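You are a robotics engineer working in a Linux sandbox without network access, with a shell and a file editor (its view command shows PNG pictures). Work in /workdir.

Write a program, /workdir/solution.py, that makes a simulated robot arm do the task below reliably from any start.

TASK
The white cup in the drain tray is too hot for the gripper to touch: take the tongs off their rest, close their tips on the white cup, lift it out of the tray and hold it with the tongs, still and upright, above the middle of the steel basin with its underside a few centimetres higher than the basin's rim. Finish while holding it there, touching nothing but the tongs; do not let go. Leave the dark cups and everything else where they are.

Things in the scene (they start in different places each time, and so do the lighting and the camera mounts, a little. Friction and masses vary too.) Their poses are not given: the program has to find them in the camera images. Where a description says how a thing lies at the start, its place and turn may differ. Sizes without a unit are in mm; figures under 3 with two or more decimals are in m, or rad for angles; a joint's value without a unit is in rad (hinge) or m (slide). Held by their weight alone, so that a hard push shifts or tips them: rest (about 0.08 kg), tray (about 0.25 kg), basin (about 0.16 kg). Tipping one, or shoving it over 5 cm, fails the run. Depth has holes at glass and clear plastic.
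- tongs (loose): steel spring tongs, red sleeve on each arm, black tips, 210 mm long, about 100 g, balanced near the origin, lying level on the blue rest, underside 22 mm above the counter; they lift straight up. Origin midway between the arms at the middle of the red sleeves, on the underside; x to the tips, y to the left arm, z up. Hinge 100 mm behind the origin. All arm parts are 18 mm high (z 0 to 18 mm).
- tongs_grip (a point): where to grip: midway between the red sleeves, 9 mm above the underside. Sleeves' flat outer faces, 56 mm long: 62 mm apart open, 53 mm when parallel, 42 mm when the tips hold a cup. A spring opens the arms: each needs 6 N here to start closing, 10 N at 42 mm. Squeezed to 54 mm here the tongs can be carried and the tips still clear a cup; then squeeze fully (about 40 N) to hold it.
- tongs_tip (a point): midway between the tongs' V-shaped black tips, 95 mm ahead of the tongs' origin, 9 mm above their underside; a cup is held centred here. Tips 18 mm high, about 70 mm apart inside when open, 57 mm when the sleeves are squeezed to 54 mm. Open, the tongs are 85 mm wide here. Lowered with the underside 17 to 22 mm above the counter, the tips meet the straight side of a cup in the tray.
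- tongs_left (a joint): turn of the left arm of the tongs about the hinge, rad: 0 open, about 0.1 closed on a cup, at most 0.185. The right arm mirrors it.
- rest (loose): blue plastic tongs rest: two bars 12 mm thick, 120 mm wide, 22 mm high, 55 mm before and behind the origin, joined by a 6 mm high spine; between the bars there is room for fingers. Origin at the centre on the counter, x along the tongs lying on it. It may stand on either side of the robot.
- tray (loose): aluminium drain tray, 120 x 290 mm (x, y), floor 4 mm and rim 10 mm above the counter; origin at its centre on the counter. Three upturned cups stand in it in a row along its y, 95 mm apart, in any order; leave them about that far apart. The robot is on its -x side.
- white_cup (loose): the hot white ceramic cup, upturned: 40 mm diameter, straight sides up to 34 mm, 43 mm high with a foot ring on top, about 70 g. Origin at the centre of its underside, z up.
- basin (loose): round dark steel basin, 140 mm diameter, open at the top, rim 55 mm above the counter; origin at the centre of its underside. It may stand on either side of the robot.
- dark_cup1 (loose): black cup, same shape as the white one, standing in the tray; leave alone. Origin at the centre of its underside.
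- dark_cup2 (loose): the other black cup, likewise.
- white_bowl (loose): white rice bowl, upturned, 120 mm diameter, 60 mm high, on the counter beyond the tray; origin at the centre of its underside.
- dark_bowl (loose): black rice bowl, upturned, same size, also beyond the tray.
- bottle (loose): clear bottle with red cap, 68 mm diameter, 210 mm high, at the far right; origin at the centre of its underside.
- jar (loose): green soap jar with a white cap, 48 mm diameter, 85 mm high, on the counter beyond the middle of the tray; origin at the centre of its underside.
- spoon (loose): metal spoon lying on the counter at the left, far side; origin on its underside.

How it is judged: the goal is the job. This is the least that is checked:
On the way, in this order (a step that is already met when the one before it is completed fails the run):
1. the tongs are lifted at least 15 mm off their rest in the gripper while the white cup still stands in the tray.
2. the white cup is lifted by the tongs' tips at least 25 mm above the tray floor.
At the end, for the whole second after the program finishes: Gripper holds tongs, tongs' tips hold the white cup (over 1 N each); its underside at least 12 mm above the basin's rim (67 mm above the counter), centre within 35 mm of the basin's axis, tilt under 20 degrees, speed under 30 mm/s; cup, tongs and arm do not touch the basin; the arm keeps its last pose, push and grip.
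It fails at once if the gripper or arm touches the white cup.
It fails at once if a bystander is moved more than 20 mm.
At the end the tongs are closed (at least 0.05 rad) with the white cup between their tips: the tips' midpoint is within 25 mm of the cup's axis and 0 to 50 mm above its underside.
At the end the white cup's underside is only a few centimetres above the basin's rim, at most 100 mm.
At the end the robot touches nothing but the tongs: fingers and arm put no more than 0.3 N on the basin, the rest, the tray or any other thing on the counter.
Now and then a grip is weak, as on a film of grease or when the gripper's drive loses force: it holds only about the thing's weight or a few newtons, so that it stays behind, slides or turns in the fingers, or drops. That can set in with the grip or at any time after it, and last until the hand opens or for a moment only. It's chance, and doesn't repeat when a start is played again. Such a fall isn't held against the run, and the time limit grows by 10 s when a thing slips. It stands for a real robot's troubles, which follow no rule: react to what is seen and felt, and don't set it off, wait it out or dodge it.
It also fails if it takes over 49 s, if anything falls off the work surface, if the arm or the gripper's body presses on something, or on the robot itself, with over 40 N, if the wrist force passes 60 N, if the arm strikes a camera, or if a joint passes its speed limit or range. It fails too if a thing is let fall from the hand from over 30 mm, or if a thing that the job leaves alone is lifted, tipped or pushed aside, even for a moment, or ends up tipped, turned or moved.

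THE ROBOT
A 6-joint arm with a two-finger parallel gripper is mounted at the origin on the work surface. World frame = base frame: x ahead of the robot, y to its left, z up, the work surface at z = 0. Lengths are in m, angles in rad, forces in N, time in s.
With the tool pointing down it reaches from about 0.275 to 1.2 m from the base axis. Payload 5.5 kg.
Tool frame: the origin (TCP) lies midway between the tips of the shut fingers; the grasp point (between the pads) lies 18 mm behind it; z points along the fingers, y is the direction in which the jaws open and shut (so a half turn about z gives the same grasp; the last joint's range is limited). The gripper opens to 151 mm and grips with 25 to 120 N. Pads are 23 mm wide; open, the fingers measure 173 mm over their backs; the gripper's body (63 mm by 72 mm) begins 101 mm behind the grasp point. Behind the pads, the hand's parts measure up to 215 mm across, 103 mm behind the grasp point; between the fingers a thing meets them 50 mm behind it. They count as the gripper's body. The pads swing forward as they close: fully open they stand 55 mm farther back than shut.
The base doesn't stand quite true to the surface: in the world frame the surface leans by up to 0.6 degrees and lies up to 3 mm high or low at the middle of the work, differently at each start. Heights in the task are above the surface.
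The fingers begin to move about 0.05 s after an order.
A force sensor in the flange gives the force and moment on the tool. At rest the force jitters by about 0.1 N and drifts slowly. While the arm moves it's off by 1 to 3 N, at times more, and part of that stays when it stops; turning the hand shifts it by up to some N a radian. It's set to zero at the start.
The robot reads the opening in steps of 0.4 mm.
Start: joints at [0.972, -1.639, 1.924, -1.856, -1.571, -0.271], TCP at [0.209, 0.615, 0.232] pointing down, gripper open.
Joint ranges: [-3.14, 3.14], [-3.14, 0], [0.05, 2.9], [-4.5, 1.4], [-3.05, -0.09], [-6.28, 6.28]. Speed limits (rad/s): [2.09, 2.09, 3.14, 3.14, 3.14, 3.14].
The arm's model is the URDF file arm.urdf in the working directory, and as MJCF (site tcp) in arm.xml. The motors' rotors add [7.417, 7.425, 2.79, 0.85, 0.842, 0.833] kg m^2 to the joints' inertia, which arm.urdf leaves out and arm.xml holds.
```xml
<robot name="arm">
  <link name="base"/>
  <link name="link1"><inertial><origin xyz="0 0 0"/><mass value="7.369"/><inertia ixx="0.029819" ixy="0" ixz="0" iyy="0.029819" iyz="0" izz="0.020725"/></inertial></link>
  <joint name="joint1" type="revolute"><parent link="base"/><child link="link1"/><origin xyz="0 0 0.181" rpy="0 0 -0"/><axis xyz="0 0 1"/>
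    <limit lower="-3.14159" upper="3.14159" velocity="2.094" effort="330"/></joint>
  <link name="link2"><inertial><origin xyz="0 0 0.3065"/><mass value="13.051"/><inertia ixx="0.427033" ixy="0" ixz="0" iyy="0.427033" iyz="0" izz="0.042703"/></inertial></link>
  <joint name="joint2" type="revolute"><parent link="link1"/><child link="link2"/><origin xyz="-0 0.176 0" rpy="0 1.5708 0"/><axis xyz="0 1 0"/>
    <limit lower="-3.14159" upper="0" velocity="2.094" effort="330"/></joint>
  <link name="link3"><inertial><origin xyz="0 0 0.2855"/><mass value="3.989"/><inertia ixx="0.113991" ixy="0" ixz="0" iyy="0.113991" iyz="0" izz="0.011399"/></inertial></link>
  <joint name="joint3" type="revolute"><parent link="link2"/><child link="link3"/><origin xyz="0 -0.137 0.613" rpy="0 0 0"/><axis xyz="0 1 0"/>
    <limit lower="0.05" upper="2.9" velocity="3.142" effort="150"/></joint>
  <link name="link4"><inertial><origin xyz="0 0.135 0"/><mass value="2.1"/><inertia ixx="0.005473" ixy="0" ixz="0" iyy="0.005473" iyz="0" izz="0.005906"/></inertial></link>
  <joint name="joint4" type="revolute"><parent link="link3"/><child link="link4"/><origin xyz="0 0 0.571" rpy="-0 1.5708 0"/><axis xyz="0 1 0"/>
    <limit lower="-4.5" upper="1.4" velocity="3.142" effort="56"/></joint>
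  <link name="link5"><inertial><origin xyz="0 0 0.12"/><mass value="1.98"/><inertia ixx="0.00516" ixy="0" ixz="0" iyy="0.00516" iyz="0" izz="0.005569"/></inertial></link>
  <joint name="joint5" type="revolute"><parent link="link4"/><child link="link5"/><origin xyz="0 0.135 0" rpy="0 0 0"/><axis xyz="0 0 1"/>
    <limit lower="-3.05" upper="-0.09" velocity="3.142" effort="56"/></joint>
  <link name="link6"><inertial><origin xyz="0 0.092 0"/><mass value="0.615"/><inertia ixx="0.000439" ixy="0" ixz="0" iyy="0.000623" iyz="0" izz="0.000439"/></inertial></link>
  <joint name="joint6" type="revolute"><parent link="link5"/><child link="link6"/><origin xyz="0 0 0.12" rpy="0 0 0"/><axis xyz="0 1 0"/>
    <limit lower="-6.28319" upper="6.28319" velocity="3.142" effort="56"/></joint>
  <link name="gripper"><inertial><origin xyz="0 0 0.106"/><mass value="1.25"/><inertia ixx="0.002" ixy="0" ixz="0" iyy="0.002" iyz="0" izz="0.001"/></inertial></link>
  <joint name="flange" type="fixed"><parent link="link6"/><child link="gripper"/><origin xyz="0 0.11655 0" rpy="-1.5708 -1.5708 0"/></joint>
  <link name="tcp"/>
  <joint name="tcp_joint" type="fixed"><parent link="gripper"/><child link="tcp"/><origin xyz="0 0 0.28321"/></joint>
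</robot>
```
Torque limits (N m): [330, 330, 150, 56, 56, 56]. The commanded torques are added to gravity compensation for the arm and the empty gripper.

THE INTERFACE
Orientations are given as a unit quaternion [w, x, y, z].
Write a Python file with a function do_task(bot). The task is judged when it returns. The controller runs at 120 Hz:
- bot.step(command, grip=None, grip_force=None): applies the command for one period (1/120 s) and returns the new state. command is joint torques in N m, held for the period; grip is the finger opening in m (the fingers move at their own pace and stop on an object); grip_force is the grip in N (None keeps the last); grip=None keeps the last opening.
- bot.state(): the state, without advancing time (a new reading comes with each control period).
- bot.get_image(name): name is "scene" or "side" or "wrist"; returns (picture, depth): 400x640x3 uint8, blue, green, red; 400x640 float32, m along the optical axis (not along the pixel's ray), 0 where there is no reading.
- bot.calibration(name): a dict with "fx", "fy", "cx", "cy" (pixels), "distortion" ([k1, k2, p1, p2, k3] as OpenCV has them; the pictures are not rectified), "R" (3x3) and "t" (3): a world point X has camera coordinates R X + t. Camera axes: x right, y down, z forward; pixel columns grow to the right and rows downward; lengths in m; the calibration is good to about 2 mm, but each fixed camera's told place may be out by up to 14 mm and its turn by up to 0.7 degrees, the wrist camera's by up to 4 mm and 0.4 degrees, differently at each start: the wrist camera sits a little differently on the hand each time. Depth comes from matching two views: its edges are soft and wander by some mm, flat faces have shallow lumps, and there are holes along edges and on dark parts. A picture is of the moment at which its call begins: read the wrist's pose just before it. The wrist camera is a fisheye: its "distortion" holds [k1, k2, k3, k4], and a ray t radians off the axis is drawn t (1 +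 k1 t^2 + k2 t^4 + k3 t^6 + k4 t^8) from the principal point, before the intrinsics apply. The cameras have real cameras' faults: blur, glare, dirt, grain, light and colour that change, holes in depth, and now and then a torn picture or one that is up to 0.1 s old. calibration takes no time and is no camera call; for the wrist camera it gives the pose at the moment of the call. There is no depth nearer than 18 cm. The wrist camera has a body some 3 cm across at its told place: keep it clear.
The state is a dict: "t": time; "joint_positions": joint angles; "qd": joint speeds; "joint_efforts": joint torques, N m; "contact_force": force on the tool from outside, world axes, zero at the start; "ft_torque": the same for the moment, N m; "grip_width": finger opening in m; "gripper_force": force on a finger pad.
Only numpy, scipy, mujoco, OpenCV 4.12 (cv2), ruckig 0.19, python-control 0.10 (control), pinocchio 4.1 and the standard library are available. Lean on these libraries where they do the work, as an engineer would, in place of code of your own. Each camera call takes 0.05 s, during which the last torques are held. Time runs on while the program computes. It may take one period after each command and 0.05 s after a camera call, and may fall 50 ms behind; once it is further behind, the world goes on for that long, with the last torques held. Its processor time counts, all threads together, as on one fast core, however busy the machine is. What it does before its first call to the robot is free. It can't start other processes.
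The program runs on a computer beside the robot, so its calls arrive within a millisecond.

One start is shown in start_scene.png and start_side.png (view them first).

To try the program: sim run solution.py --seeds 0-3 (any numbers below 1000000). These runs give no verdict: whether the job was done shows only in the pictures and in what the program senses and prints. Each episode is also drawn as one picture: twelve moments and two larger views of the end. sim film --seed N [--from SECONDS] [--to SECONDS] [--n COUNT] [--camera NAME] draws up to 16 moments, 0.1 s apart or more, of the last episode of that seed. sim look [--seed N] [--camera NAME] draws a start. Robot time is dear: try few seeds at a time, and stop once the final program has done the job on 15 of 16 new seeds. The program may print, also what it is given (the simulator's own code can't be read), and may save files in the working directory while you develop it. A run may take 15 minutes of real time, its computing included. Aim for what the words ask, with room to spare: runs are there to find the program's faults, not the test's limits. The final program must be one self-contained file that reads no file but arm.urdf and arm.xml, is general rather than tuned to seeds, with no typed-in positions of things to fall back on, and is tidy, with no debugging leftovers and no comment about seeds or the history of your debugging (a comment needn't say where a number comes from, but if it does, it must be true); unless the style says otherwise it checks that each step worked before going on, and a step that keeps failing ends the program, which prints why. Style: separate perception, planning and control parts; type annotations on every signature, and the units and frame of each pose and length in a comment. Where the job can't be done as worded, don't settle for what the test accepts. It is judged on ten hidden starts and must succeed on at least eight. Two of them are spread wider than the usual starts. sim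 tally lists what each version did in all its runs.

```bash
cd /workdir; ls -la; cat arm.xml; sim --help; nproc
```

View /workdir/start_scene.png

View /workdir/start_side.png

```text
total 724
drwxr-xr-x  3 agent agent   4096 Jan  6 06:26 .
drwxr-xr-x 23 root  root    4096 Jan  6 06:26 ..
-rw-r--r--  1 agent agent   2863 Jan  1  1970 arm.urdf
-rw-r--r--  1 agent agent   1917 Jan  1  1970 arm.xml
drwxr-xr-x  2 agent agent   4096 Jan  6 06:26 pics
-rw-r--r--  1 agent agent 324618 Jan  1  1970 start_scene.png
-rw-r--r--  1 agent agent 392536 Jan  1  1970 start_side.png
<mujoco model="arm">
  <compiler angle="radian" eulerseq="XYZ"/>
  <worldbody>
    <body name="link1" pos="0 0 0.181" euler="0 0 -0">
      <joint name="joint1" axis="0 0 1" range="-3.14159 3.14159" armature="7.42"/>
      <inertial pos="0 0 0" mass="7.369" fullinertia="0.029819 0.029819 0.020725 0 0 0"/>
      <body name="link2" pos="-0 0.176 0" euler="0 1.5708 0">
        <joint name="joint2" axis="0 1 0" range="-3.14159 0" armature="7.43"/>
        <inertial pos="0 0 0.3065" mass="13.051" fullinertia="0.427033 0.427033 0.042703 0 0 0"/>
        <body name="link3" pos="0 -0.137 0.613" euler="0 0 0">
          <joint name="joint3" axis="0 1 0" range="0.05 2.9" armature="2.79"/>
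          <inertial pos="0 0 0.2855" mass="3.989" fullinertia="0.113991 0.113991 0.011399 0 0 0"/>
          <body name="link4" pos="0 0 0.571" euler="-0 1.5708 0">
            <joint name="joint4" axis="0 1 0" range="-4.5 1.4" armature="0.85"/>
            <inertial pos="0 0.135 0" mass="2.1" fullinertia="0.005473 0.005473 0.005906 0 0 0"/>
            <body name="link5" pos="0 0.135 0" euler="0 0 0">
              <joint name="joint5" axis="0 0 1" range="-3.05 -0.09" armature="0.842"/>
              <inertial pos="0 0 0.12" mass="1.98" fullinertia="0.00516 0.00516 0.005569 0 0 0"/>
              <body name="link6" pos="0 0 0.12" euler="0 0 0">
                <joint name="joint6" axis="0 1 0" range="-6.28319 6.28319" armature="0.833"/>
                <inertial pos="0 0.092 0" mass="0.615" fullinertia="0.000439 0.000623 0.000439 0 0 0"/>
                <body name="gripper" pos="0 0.11655 0" euler="-1.5708 -1.5708 0">
                  <inertial pos="0 0 0.106" mass="1.25" diaginertia="0.002 0.002 0.001"/>
                  <site name="tcp" pos="0 0 0.28321"/>
                </body>
              </body>
            </body>
          </body>
        </body>
      </body>
    </body>
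  </worldbody>
</mujoco>usage: sim [-h] {run,look,film,tally} ...

positional arguments:
  {run,look,film,tally}

options:
  -h, --help            show this help message and exit
4
```

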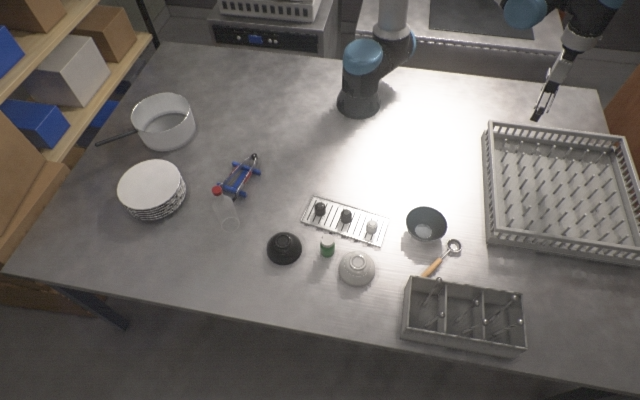

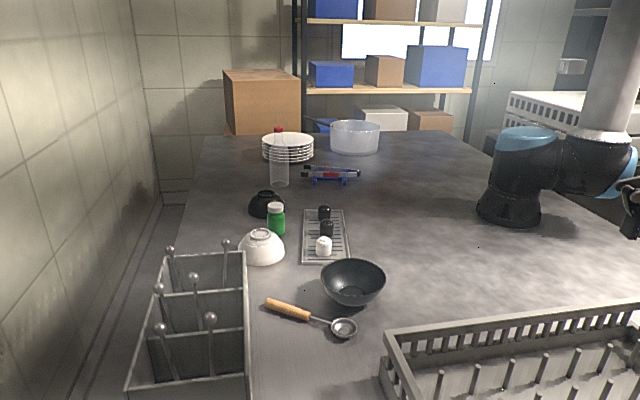

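```bash
cd /workdir; for c in run look film tally; do sim $c --help; done; ls pics; python3 -c "import sys;print(sys.version)"; for s in 1 2 3 4 5 6; do sim look --seed $s; done; ls pics
```

```text
usage: sim run [-h] [--seeds SEEDS] [--film] program

positional arguments:
  program

options:
  -h, --help     show this help message and exit
  --seeds SEEDS
  --film
usage: sim look [-h] [--seed SEED] [--camera CAMERA]

options:
  -h, --help       show this help message and exit
  --seed SEED
  --camera CAMERA
usage: sim film [-h] [--seed SEED] [--from START] [--to STOP] [--n N]
                [--camera CAMERA]

options:
  -h, --help       show this help message and exit
  --seed SEED
  --from START
  --to STOP
  --n N
  --camera CAMERA
usage: sim tally [-h] [program]

positional arguments:
  program

options:
  -h, --help  show this help message and exit
3.13.15 (main, Aug  5 2026, 12:25:43) [GCC 15.3.0]
picture: /workdir/pics/look_1.png
picture: /workdir/pics/look_2.png
picture: /workdir/pics/look_3.png
picture: /workdir/pics/look_4.png
picture: /workdir/pics/look_5.png
picture: /workdir/pics/look_6.png
look_1.png
look_2.png
look_3.png
look_4.png
look_5.png
look_6.png
```

```bash
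cd /workdir; python3 -c "
import cv2,numpy as np
ims=[cv2.imread(f'pics/look_{i}.png') for i in range(1,7)]
print(ims[0].shape)
cv2.imwrite('pics/m.png',np.vstack([np.hstack(ims[i:i+2]) for i in (0,2,4)]))"
```

View /workdir/pics/m.png

```text
(400, 640, 3)
```

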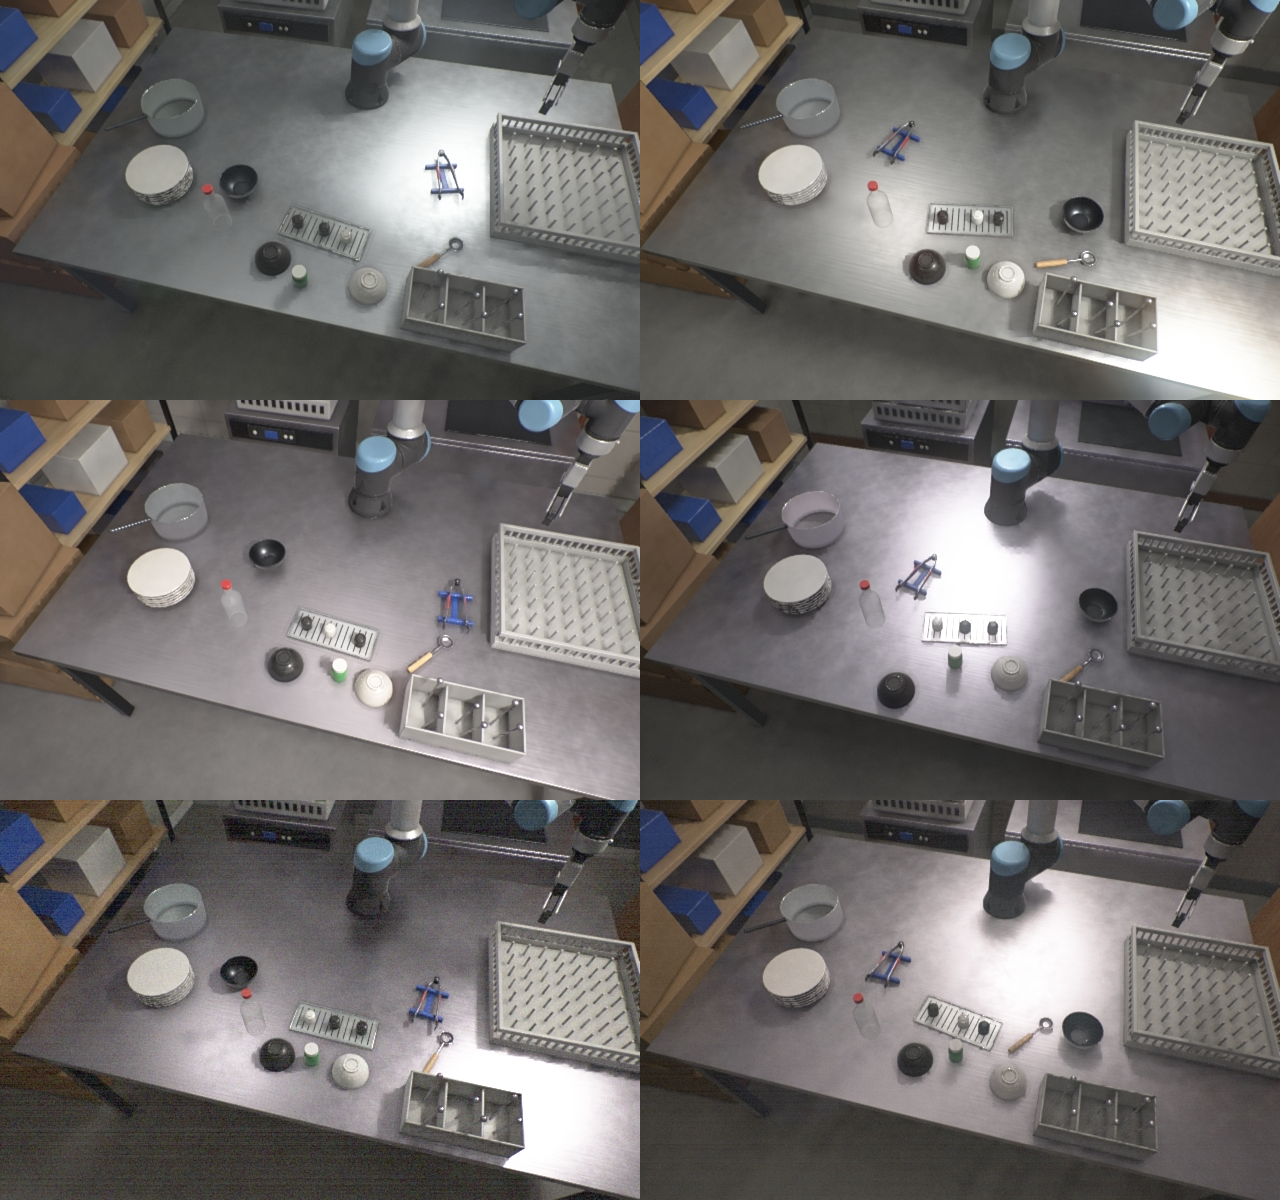

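```bash
mkdir -p /workdir/dev /workdir/data; cd /workdir; cat > dev/ex1.py <<'EOF'
import numpy as np, mujoco, pickle, time
from scipy.spatial.transform import Rotation as Rot
m=mujoco.MjModel.from_xml_path('arm.xml'); d=mujoco.MjData(m); m.opt.gravity[:]=0
DT=1/120
def fk(q):
    d.qpos[:]=q; mujoco.mj_kinematics(m,d); return d.site_xpos[0].copy(), d.site_xmat[0].reshape(3,3).copy()
def ik(p,R,q):
    q=q.copy(); J=np.zeros((6,6))
    for i in range(100):
        p0,R0=fk(q); mujoco.mj_comPos(m,d); mujoco.mj_jacSite(m,d,J[:3],J[3:],0)
        e=np.r_[p-p0,Rot.from_matrix(R@R0.T).as_rotvec()]
        if np.abs(e).max()<1e-7: break
        dq=np.linalg.solve(J,e); q+=dq*min(1,0.3/np.abs(dq).max())
    return q
def do_task(bot):
    s=bot.state(); print(s)
    q=np.array(s['joint_positions']); p,R=fk(q); print(p,R)
    shots=[];log=[]
    I=np.zeros(6)
    def shot(n):
        s=bot.state(); c=bot.calibration(n); im,de=bot.get_image(n); shots.append((n,s,c,im,de))
    def step(qr,vr,ar,g=None):
        s=bot.state(); qq=np.array(s['joint_positions']); v=np.array(s['qd'])
        e=qr-qq; I[:]+=e*DT
        d.qpos[:]=qq; d.qvel[:]=vr; d.qacc[:]=ar+900*e+54*(vr-v)+4000*I
        mujoco.mj_inverse(m,d); tau=d.qfrc_inverse.copy()
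        log.append(np.r_[s['t'],qr,qq,v,tau,s['contact_force'],s['ft_torque'],s['grip_width'],s['gripper_force'],vr,ar])
        bot.step(tau,g)
    def move(q0,q1,T,g=None):
        n=int(T/DT)
        for i in range(n+60):
            u=min(1,i/n); D=q1-q0
            step(q0+D*(10*u**3-15*u**4+6*u**5),D*(30*u**2-60*u**3+30*u**4)/T,D*(60*u-180*u**2+120*u**3)/T/T,g)
    m.opt.disableflags|=mujoco.mjtDisableBit.mjDSBL_CONSTRAINT
    for n in ('scene','side','wrist'):
        shot(n); print(n,bot.calibration(n)); step(q,0*q,0*q)
    c=bot.calibration('wrist'); Rc=np.array(c['R']); tc=np.array(c['t'])
    print('cam in tcp',R.T@(-Rc.T@tc-p),R.T@Rc.T)
    for P,T,g in (([0.3,0.55,0.35],1,None),([0.5,0.3,0.3],1.5,None),([0.6,0,0.3],1.5,0.08),([0.5,-0.35,0.3],1.5,0.0)):
        q1=ik(np.array(P),R,q); move(q,q1,T,g); q=q1; print(q)
        for n in ('wrist','scene','side'):
            shot(n); 
            for k in range(6): step(q,0*q,0*q)
    pickle.dump((shots,np.array(log)),open('data/ex1.pkl','wb'))
EOF
sim run dev/ex1.py --seeds 1
```

```text
seed 1: ran (10.17 s)
  peaks (forces smoothed over 0.04 s; joint_speed as a share of its limit): {'wrist_N': 1.85, 'joint_speed': 0.36}
  printed:
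    {'t': 0.0, 'joint_positions': array([ 0.9720048 , -1.63833367,  1.92515753, -1.85599309, -1.57079727,
           -0.270998  ]), 'qd': array([-0.00059579,  0.00062232, -0.00274922, -0.0001473 ,  0.00344532,
            0.00265753]), 'joint_efforts': array([-4.37341594e-01, -4.00433698e+01, -4.72466890e+01, -4.55008504e+00,
           -8.48000597e-03,  1.32666680e-02]), 'contact_force': array([0., 0., 0.]), 'ft_torque': array([0.00472653, 0.00315084, 0.00178101]), 'gripper_force': 0.0, 'grip_width': 0.150654}
    [0.20891984 0.61487327 0.23110499] [[ 3.21950619e-01  9.46756018e-01 -9.16983034e-04]
     [ 9.46755152e-01 -3.21951633e-01 -1.35179195e-03]
     [-1.57504135e-03 -4.32948157e-04 -9.99998666e-01]]
    scene {'fx': 392.7, 'fy': 392.06, 'cx': 324.58, 'cy': 202.39, 'distortion': array([-5.397e-02,  6.045e-02, -7.000e-05,  4.300e-04, -1.970e-02]), 'R': array([[-0.22230276,  0.97495726, -0.00631084],
           [ 0.81974553,  0.18340048, -0.54256938],
           [-0.52782455, -0.12578795, -0.83998728]]), 't': array([ 0.18354496, -0.48104958,  1.69629505])}
    side {'fx': 392.41, 'fy': 391.91, 'cx': 322.59, 'cy': 199.52, 'distortion': array([-5.412e-02,  6.110e-02, -9.800e-04, -9.000e-05, -2.060e-02]), 'R': array([[-0.97859508,  0.20563164,  0.00820391],
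           [ 0.07949748,  0.414495  , -0.90657269],
           [-0.18982051, -0.88651538, -0.42196996]]), 't': array([0.57611122, 0.0268907 , 1.24578204])}
    wrist {'fx': 419.3, 'fy': 419.0, 'cx': 319.5, 'cy': 199.5, 'distortion': array([-0.012,  0.   ,  0.   ,  0.   ]), 'R': array([[ 9.46920466e-01, -3.21467305e-01, -6.34200470e-04],
           [-2.98990639e-01, -8.81434063e-01,  3.65620829e-01],
           [-1.18094148e-01, -3.46024226e-01, -9.30763669e-01]]), 't': array([0.00523711, 0.532127  , 0.69744128])}
    cam in tcp [ 0.10049843 -0.00518027 -0.22340684] [[ 4.48482160e-04 -9.31186539e-01 -3.64542766e-01]
     [ 9.99999886e-01  4.77670925e-04  1.00986064e-05]
     [ 1.64727794e-04 -3.64542729e-01  9.31186647e-01]]
    [ 0.7902133  -1.7135675   1.77983124 -1.63546007 -1.57109275 -0.45278927]
    [ 0.23818344 -1.78139065  1.92293152 -1.71113141 -1.57189163 -1.0048187 ]
    [-0.29314162 -1.75148413  1.89948534 -1.71831396 -1.5723553  -1.53614404]
    [-0.89876341 -1.73378812  1.88528168 -1.7227811  -1.5723575  -2.14176659]
seed 1 drawn, picture: /workdir/pics/film_1_1.png
1 run
```

```bash
cd /workdir; cat > dev/v1.py <<'EOF'
import pickle,numpy as np,cv2
shots,log=pickle.load(open('data/ex1.pkl','rb'))
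def dv(d,lo,hi):
    x=cv2.applyColorMap(np.clip((d-lo)/(hi-lo)*255,0,255).astype(np.uint8),cv2.COLORMAP_TURBO); x[d==0]=0; return x
rows=[np.hstack([im,dv(de,.2,.7)]) for n,s,c,im,de in shots if n=='wrist']
cv2.imwrite('pics/m.png',np.vstack(rows[1:]))
cv2.imwrite('pics/m2.png',np.vstack([np.hstack([im,dv(de,.7,1.9)]) for n,s,c,im,de in shots[:2]]))
np.set_printoptions(precision=2,suppress=True,linewidth=200)
for r in log[::15]: print(round(r[0],2),(r[1:7]-r[7:13])*1000,r[19:25],r[25:28],r[31]*1000)
EOF
python3 dev/v1.py
```

View /workdir/pics/m.png

View /workdir/pics/m2.png

View /workdir/pics/film_1_1.png

```text
0.05 [ 0. -0.  0. -0.  0.  0.] [ 1.05 -1.41 -0.67 -0.13  0.12 -0.01] [-0.02  0.01  0.21] 150.654
0.28 [-0.05  0.03  0.04  0.04 -0.   -0.05] [-8.63 -7.05 -4.98  0.46 -0.31 -0.65] [-0.66  0.47 -0.98] 150.654
0.4 [-0.05  0.05  0.04  0.06 -0.04 -0.09] [-10.89  -8.37  -7.15   0.67  -0.19  -1.08] [-0.63  0.61 -0.77] 150.654
0.52 [-0.02  0.04  0.08  0.06 -0.03 -0.1 ] [-7.86 -5.27 -3.74  0.76 -0.02 -0.69] [-0.61  1.97 -0.62] 150.654
0.65 [-0.06  0.    0.04  0.05 -0.01 -0.05] [-2.21 -2.8   0.02  0.43 -0.14 -0.33] [ 0.03  0.81 -1.61] 150.654
0.78 [-0.06  0.03  0.    0.14 -0.01 -0.06] [1.67 3.66 2.59 0.06 0.03 0.27] [ 0.56  0.55 -1.15] 150.654
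0.9 [ 0.   -0.03  0.    0.04 -0.03 -0.05] [ 9.8   3.06  4.79 -0.6   0.22  0.76] [0.78 0.02 0.63] 150.654
1.02 [ 0.03 -0.04 -0.02 -0.06 -0.05  0.06] [ 8.73  7.35  5.34 -0.55 -0.05  0.73] [ 0.67 -0.69  1.06] 150.654
1.15 [ 0.    0.05 -0.04 -0.07  0.03  0.1 ] [ 2.91  3.31  1.68 -0.11 -0.1   0.24] [ 0.35  0.17 -0.13] 150.654
1.27 [ 0.01  0.03  0.04 -0.08 -0.03  0.06] [ 0.86  1.29  0.71  0.07  0.15 -0.13] [-0.03  0.71  0.09] 150.654
1.4 [ 0.02  0.02  0.05 -0.05 -0.02 -0.  ] [-2.62  4.66  1.28  0.05 -0.11  0.03] [ 0.12  0.4  -0.03] 150.654
1.52 [-0.01 -0.02 -0.01 -0.   -0.04  0.07] [-0.66  2.56  1.28  0.2   0.   -0.02] [0.11 0.56 0.  ] 150.654
1.65 [ 0.07  0.02  0.02 -0.05 -0.02  0.04] [ 1.45 -2.88 -0.54 -0.01  0.   -0.02] [0.18 0.4  0.19] 150.654
1.92 [-0.07  0.07  0.09  0.07  0.15  0.  ] [-4.4   6.87  2.42  0.34  0.18  0.24] [ 0.02  0.02 -0.34] 150.654
2.05 [ 0.01 -0.02 -0.06 -0.06  0.   -0.08] [-5.77 -3.1   0.53  0.02 -0.16 -0.53] [-0.67  0.83  0.46] 150.654
2.17 [-0.02 -0.09 -0.1  -0.03 -0.04 -0.1 ] [-13.21  -0.59   1.93  -0.04  -0.3   -1.2 ] [-0.68  2.31  0.11] 150.654
2.3 [-0.03 -0.08 -0.04 -0.06  0.02 -0.  ] [-17.03  -2.6    0.09  -0.4   -0.22  -1.3 ] [-0.11  1.88  0.09] 150.654
2.42 [-0.02 -0.04  0.01  0.02  0.07 -0.06] [-14.54   0.86   2.67   0.11  -0.15  -1.23] [-0.8   0.81  0.29] 150.654
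2.55 [-0.04 -0.01  0.04  0.    0.02 -0.06] [-10.13  -1.83   1.05   0.01  -0.22  -0.87] [-0.66  1.9  -0.32] 150.654
2.68 [-0.07 -0.04  0.   -0.07  0.05 -0.14] [-4.83 -1.16  1.02 -0.02 -0.14 -0.71] [0.83 0.69 1.46] 150.654
2.8 [-0.07 -0.03 -0.01 -0.07 -0.02 -0.06] [ 0.43 -1.48  0.05 -0.11  0.21 -0.16] [ 0.39 -0.19  1.47] 150.654
2.92 [ 0.01  0.06  0.03 -0.   -0.04  0.01] [ 7.22 -0.48 -0.79  0.    0.07  0.42] [-0.15 -0.4   0.31] 150.654
3.05 [-0.02 -0.03 -0.04 -0.   -0.01 -0.01] [ 9.64 -1.93 -1.25  0.02  0.21  0.85] [ 0.57 -1.9  -0.99] 150.654
3.18 [ 0.01 -0.    0.02  0.03 -0.01  0.02] [10.99  0.18 -0.69  0.09  0.26  0.91] [ 0.91 -1.28 -0.25] 150.654
3.3 [ 0.06  0.03 -0.02  0.02 -0.06  0.04] [11.14 -0.34 -1.58  0.02  0.21  0.77] [ 0.16 -1.04 -0.31] 150.654
3.42 [ 0.02  0.05 -0.    0.05  0.02  0.14] [3.2  1.12 0.91 0.15 0.19 0.09] [0.27 0.26 0.31] 150.654
3.55 [ 0.16  0.03 -0.04  0.02 -0.04  0.13] [ 2.29  0.6   0.35 -0.11  0.02  0.08] [ 0.15  0.91 -0.07] 150.654
3.68 [ 0.1   0.02 -0.03 -0.04  0.03  0.04] [ 0.37  1.05 -0.12 -0.13 -0.01 -0.03] [0.   0.36 0.03] 150.654
3.8 [ 0.02  0.02 -0.02 -0.   -0.04  0.03] [ 0.81  0.12 -0.12 -0.01  0.06 -0.02] [ 0.26  0.71 -0.34] 150.654
3.92 [-0.02 -0.04  0.05 -0.01 -0.02 -0.01] [-0.58 -0.32  0.74  0.07 -0.02 -0.  ] [0.24 0.32 0.06] 150.654
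4.15 [-0.35  0.19 -0.18 -0.03  0.44 -0.08] [-3.75  3.91 -1.13 -0.11 -0.01  0.04] [-0.1   0.56  0.1 ] 150.654
4.32 [ 0.06 -0.05  0.02 -0.08 -0.1  -0.04] [-3.49  2.54 -0.52 -0.21  0.   -0.37] [-0.47  0.82 -0.22] 150.654
4.45 [ 0.02 -0.   -0.04 -0.06  0.03 -0.01] [-12.66   2.59  -0.44  -0.11  -0.17  -0.9 ] [-1.23  1.14 -0.  ] 137.80200000000002
4.58 [ 0.01 -0.05 -0.04 -0.03  0.02 -0.03] [-15.55   1.72  -1.09  -0.12  -0.31  -1.25] [0.31 1.57 0.71] 118.881
4.7 [-0.04 -0.02 -0.01  0.02  0.02 -0.08] [-12.71  -0.72  -1.84   0.05  -0.25  -1.18] [ 0.18  0.78 -1.1 ] 94.962
4.82 [-0.05  0.02 -0.01  0.02  0.05 -0.15] [-11.79   2.88  -0.02  -0.08  -0.25  -1.07] [-0.2   2.14 -0.5 ] 79.968
4.95 [-0.04 -0.04  0.    0.02 -0.02 -0.13] [-7.82  0.37  0.12  0.15 -0.05 -0.75] [-0.72 -0.01 -0.48] 79.968
5.08 [-0.08  0.02 -0.01 -0.03 -0.02 -0.06] [-2.79 -0.13  2.21  0.23 -0.35 -0.06] [-0.55  0.85 -0.02] 79.968
5.2 [-0.01 -0.01 -0.    0.01  0.04 -0.04] [ 6.44 -2.46  2.41  0.28  0.21  0.17] [-0.02 -0.18  0.1 ] 79.968
5.32 [ 0.04 -0.04  0.04  0.01  0.01 -0.01] [9.   0.6  0.25 0.06 0.16 0.79] [-0.44 -1.33  0.57] 79.968
5.45 [ 0.04 -0.03 -0.02 -0.01 -0.02  0.1 ] [13.02 -3.8   0.27  0.18  0.2   0.99] [ 0.49 -1.23 -0.74] 79.968
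5.58 [ 0.07  0.08 -0.03 -0.02 -0.11  0.08] [11.04 -0.55  0.42  0.25  0.1   0.91] [ 0.64 -0.91  0.14] 79.968
5.7 [ 0.04 -0.01  0.02  0.04 -0.02  0.04] [ 5.58 -1.24 -1.3   0.07  0.03  0.56] [ 0.14 -0.32 -0.54] 79.968
5.82 [ 0.1   0.02 -0.03 -0.02  0.01  0.12] [ 1.86  0.01  0.47  0.29 -0.1   0.05] [0.26 0.11 0.33] 79.968
5.95 [ 0.07 -0.01  0.03 -0.03  0.04  0.1 ] [ 1.06  0.43  1.22  0.12  0.08 -0.14] [-0.02  0.5  -0.06] 79.968
6.08 [-0.01  0.03 -0.   -0.01  0.02  0.05] [-1.24  2.29  0.05  0.07  0.    0.03] [-0.37  0.38  0.73] 79.968
6.2 [-0.02  0.02  0.02  0.01 -0.04 -0.01] [-0.56  0.01 -0.35 -0.12 -0.05  0.03] [-0.1   0.62  0.38] 79.968
6.42 [ 0.05 -0.04 -0.09 -0.08  0.23  0.12] [ 1.42 -3.88 -1.51 -0.24  0.45  0.1 ] [0.3  0.7  0.35] 79.968
6.6 [-0.07 -0.05  0.04 -0.11 -0.03 -0.  ] [-3.43 -1.02 -1.45 -0.1   0.04 -0.19] [ 0.4   0.88 -0.49] 79.968
6.72 [ 0.01  0.01 -0.06  0.14  0.01 -0.05] [-11.85   2.56   0.83   0.14  -0.24  -0.99] [-0.02  0.92  0.31] 65.688
6.85 [ 0.03 -0.03 -0.01  0.05  0.02 -0.06] [-16.97   0.17  -1.67  -0.23  -0.28  -1.44] [ 0.29  2.47 -0.65] 45.696
6.98 [-0.08 -0.05 -0.06  0.06 -0.   -0.06] [-18.27   3.14   0.53   0.12  -0.3   -1.26] [-0.62  2.64  0.15] 25.704
7.1 [-0.05 -0.02 -0.03  0.03  0.08 -0.12] [-13.63   0.94   0.46   0.28  -0.21  -1.17] [0.01 2.23 0.18] 5.712
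7.22 [-0.06 -0.    0.   -0.01  0.01 -0.15] [-8.42  1.35  0.43  0.   -0.11 -1.02] [ 0.43  0.28 -1.5 ] 0.0
7.35 [-0.09 -0.04 -0.    0.02  0.03 -0.12] [-2.77  2.05  2.12  0.32 -0.03 -0.46] [-1.32 -0.55  0.48] 0.0
7.48 [-0.03  0.01  0.   -0.04 -0.01 -0.06] [ 2.63 -3.18 -0.46 -0.02  0.03  0.2 ] [ 0.34 -0.38  1.78] -0.0
7.6 [ 0.01  0.04  0.05  0.04 -0.03  0.01] [10.49  0.54  0.95  0.38  0.34  0.75] [-0.31 -1.16 -0.13] 0.0
7.72 [-0.02 -0.03 -0.    0.02 -0.02  0.08] [12.73 -3.18  0.6   0.2   0.23  1.06] [ 0.03 -1.46  0.43] -0.0
7.85 [ 0.06  0.04  0.01  0.01 -0.05  0.08] [13.9  -1.68  0.42  0.14  0.27  1.12] [-1.44  0.01  0.12] -0.0
7.98 [ 0.09  0.02 -0.02 -0.01 -0.04  0.1 ] [7.09 3.45 2.62 0.3  0.36 0.72] [ 0.19 -0.64  0.13] 0.0
8.1 [ 0.04  0.02  0.03 -0.01  0.02  0.07] [-0.06 -4.34 -1.23 -0.02  0.04 -0.07] [0.18 0.24 0.36] -0.0
8.22 [ 0.06 -0.01  0.04 -0.06 -0.02  0.09] [-0.4  -2.3  -0.76 -0.2  -0.07 -0.06] [0.04 0.41 0.29] 0.0
8.35 [ 0.06 -0.01  0.    0.04 -0.    0.05] [ 1.12 -1.09  0.4  -0.07  0.12 -0.04] [0.12 0.62 0.09] 0.0
8.48 [-0.    0.01 -0.06  0.02 -0.01 -0.03] [-0.52  0.31 -0.12  0.05  0.08 -0.04] [0.39 0.66 0.02] 0.0
8.65 [ 0.2   0.02  0.33 -0.07  0.03  0.03] [2.55 1.13 1.32 0.14 0.13 0.14] [-0.18  0.26  0.6 ] 0.0
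```

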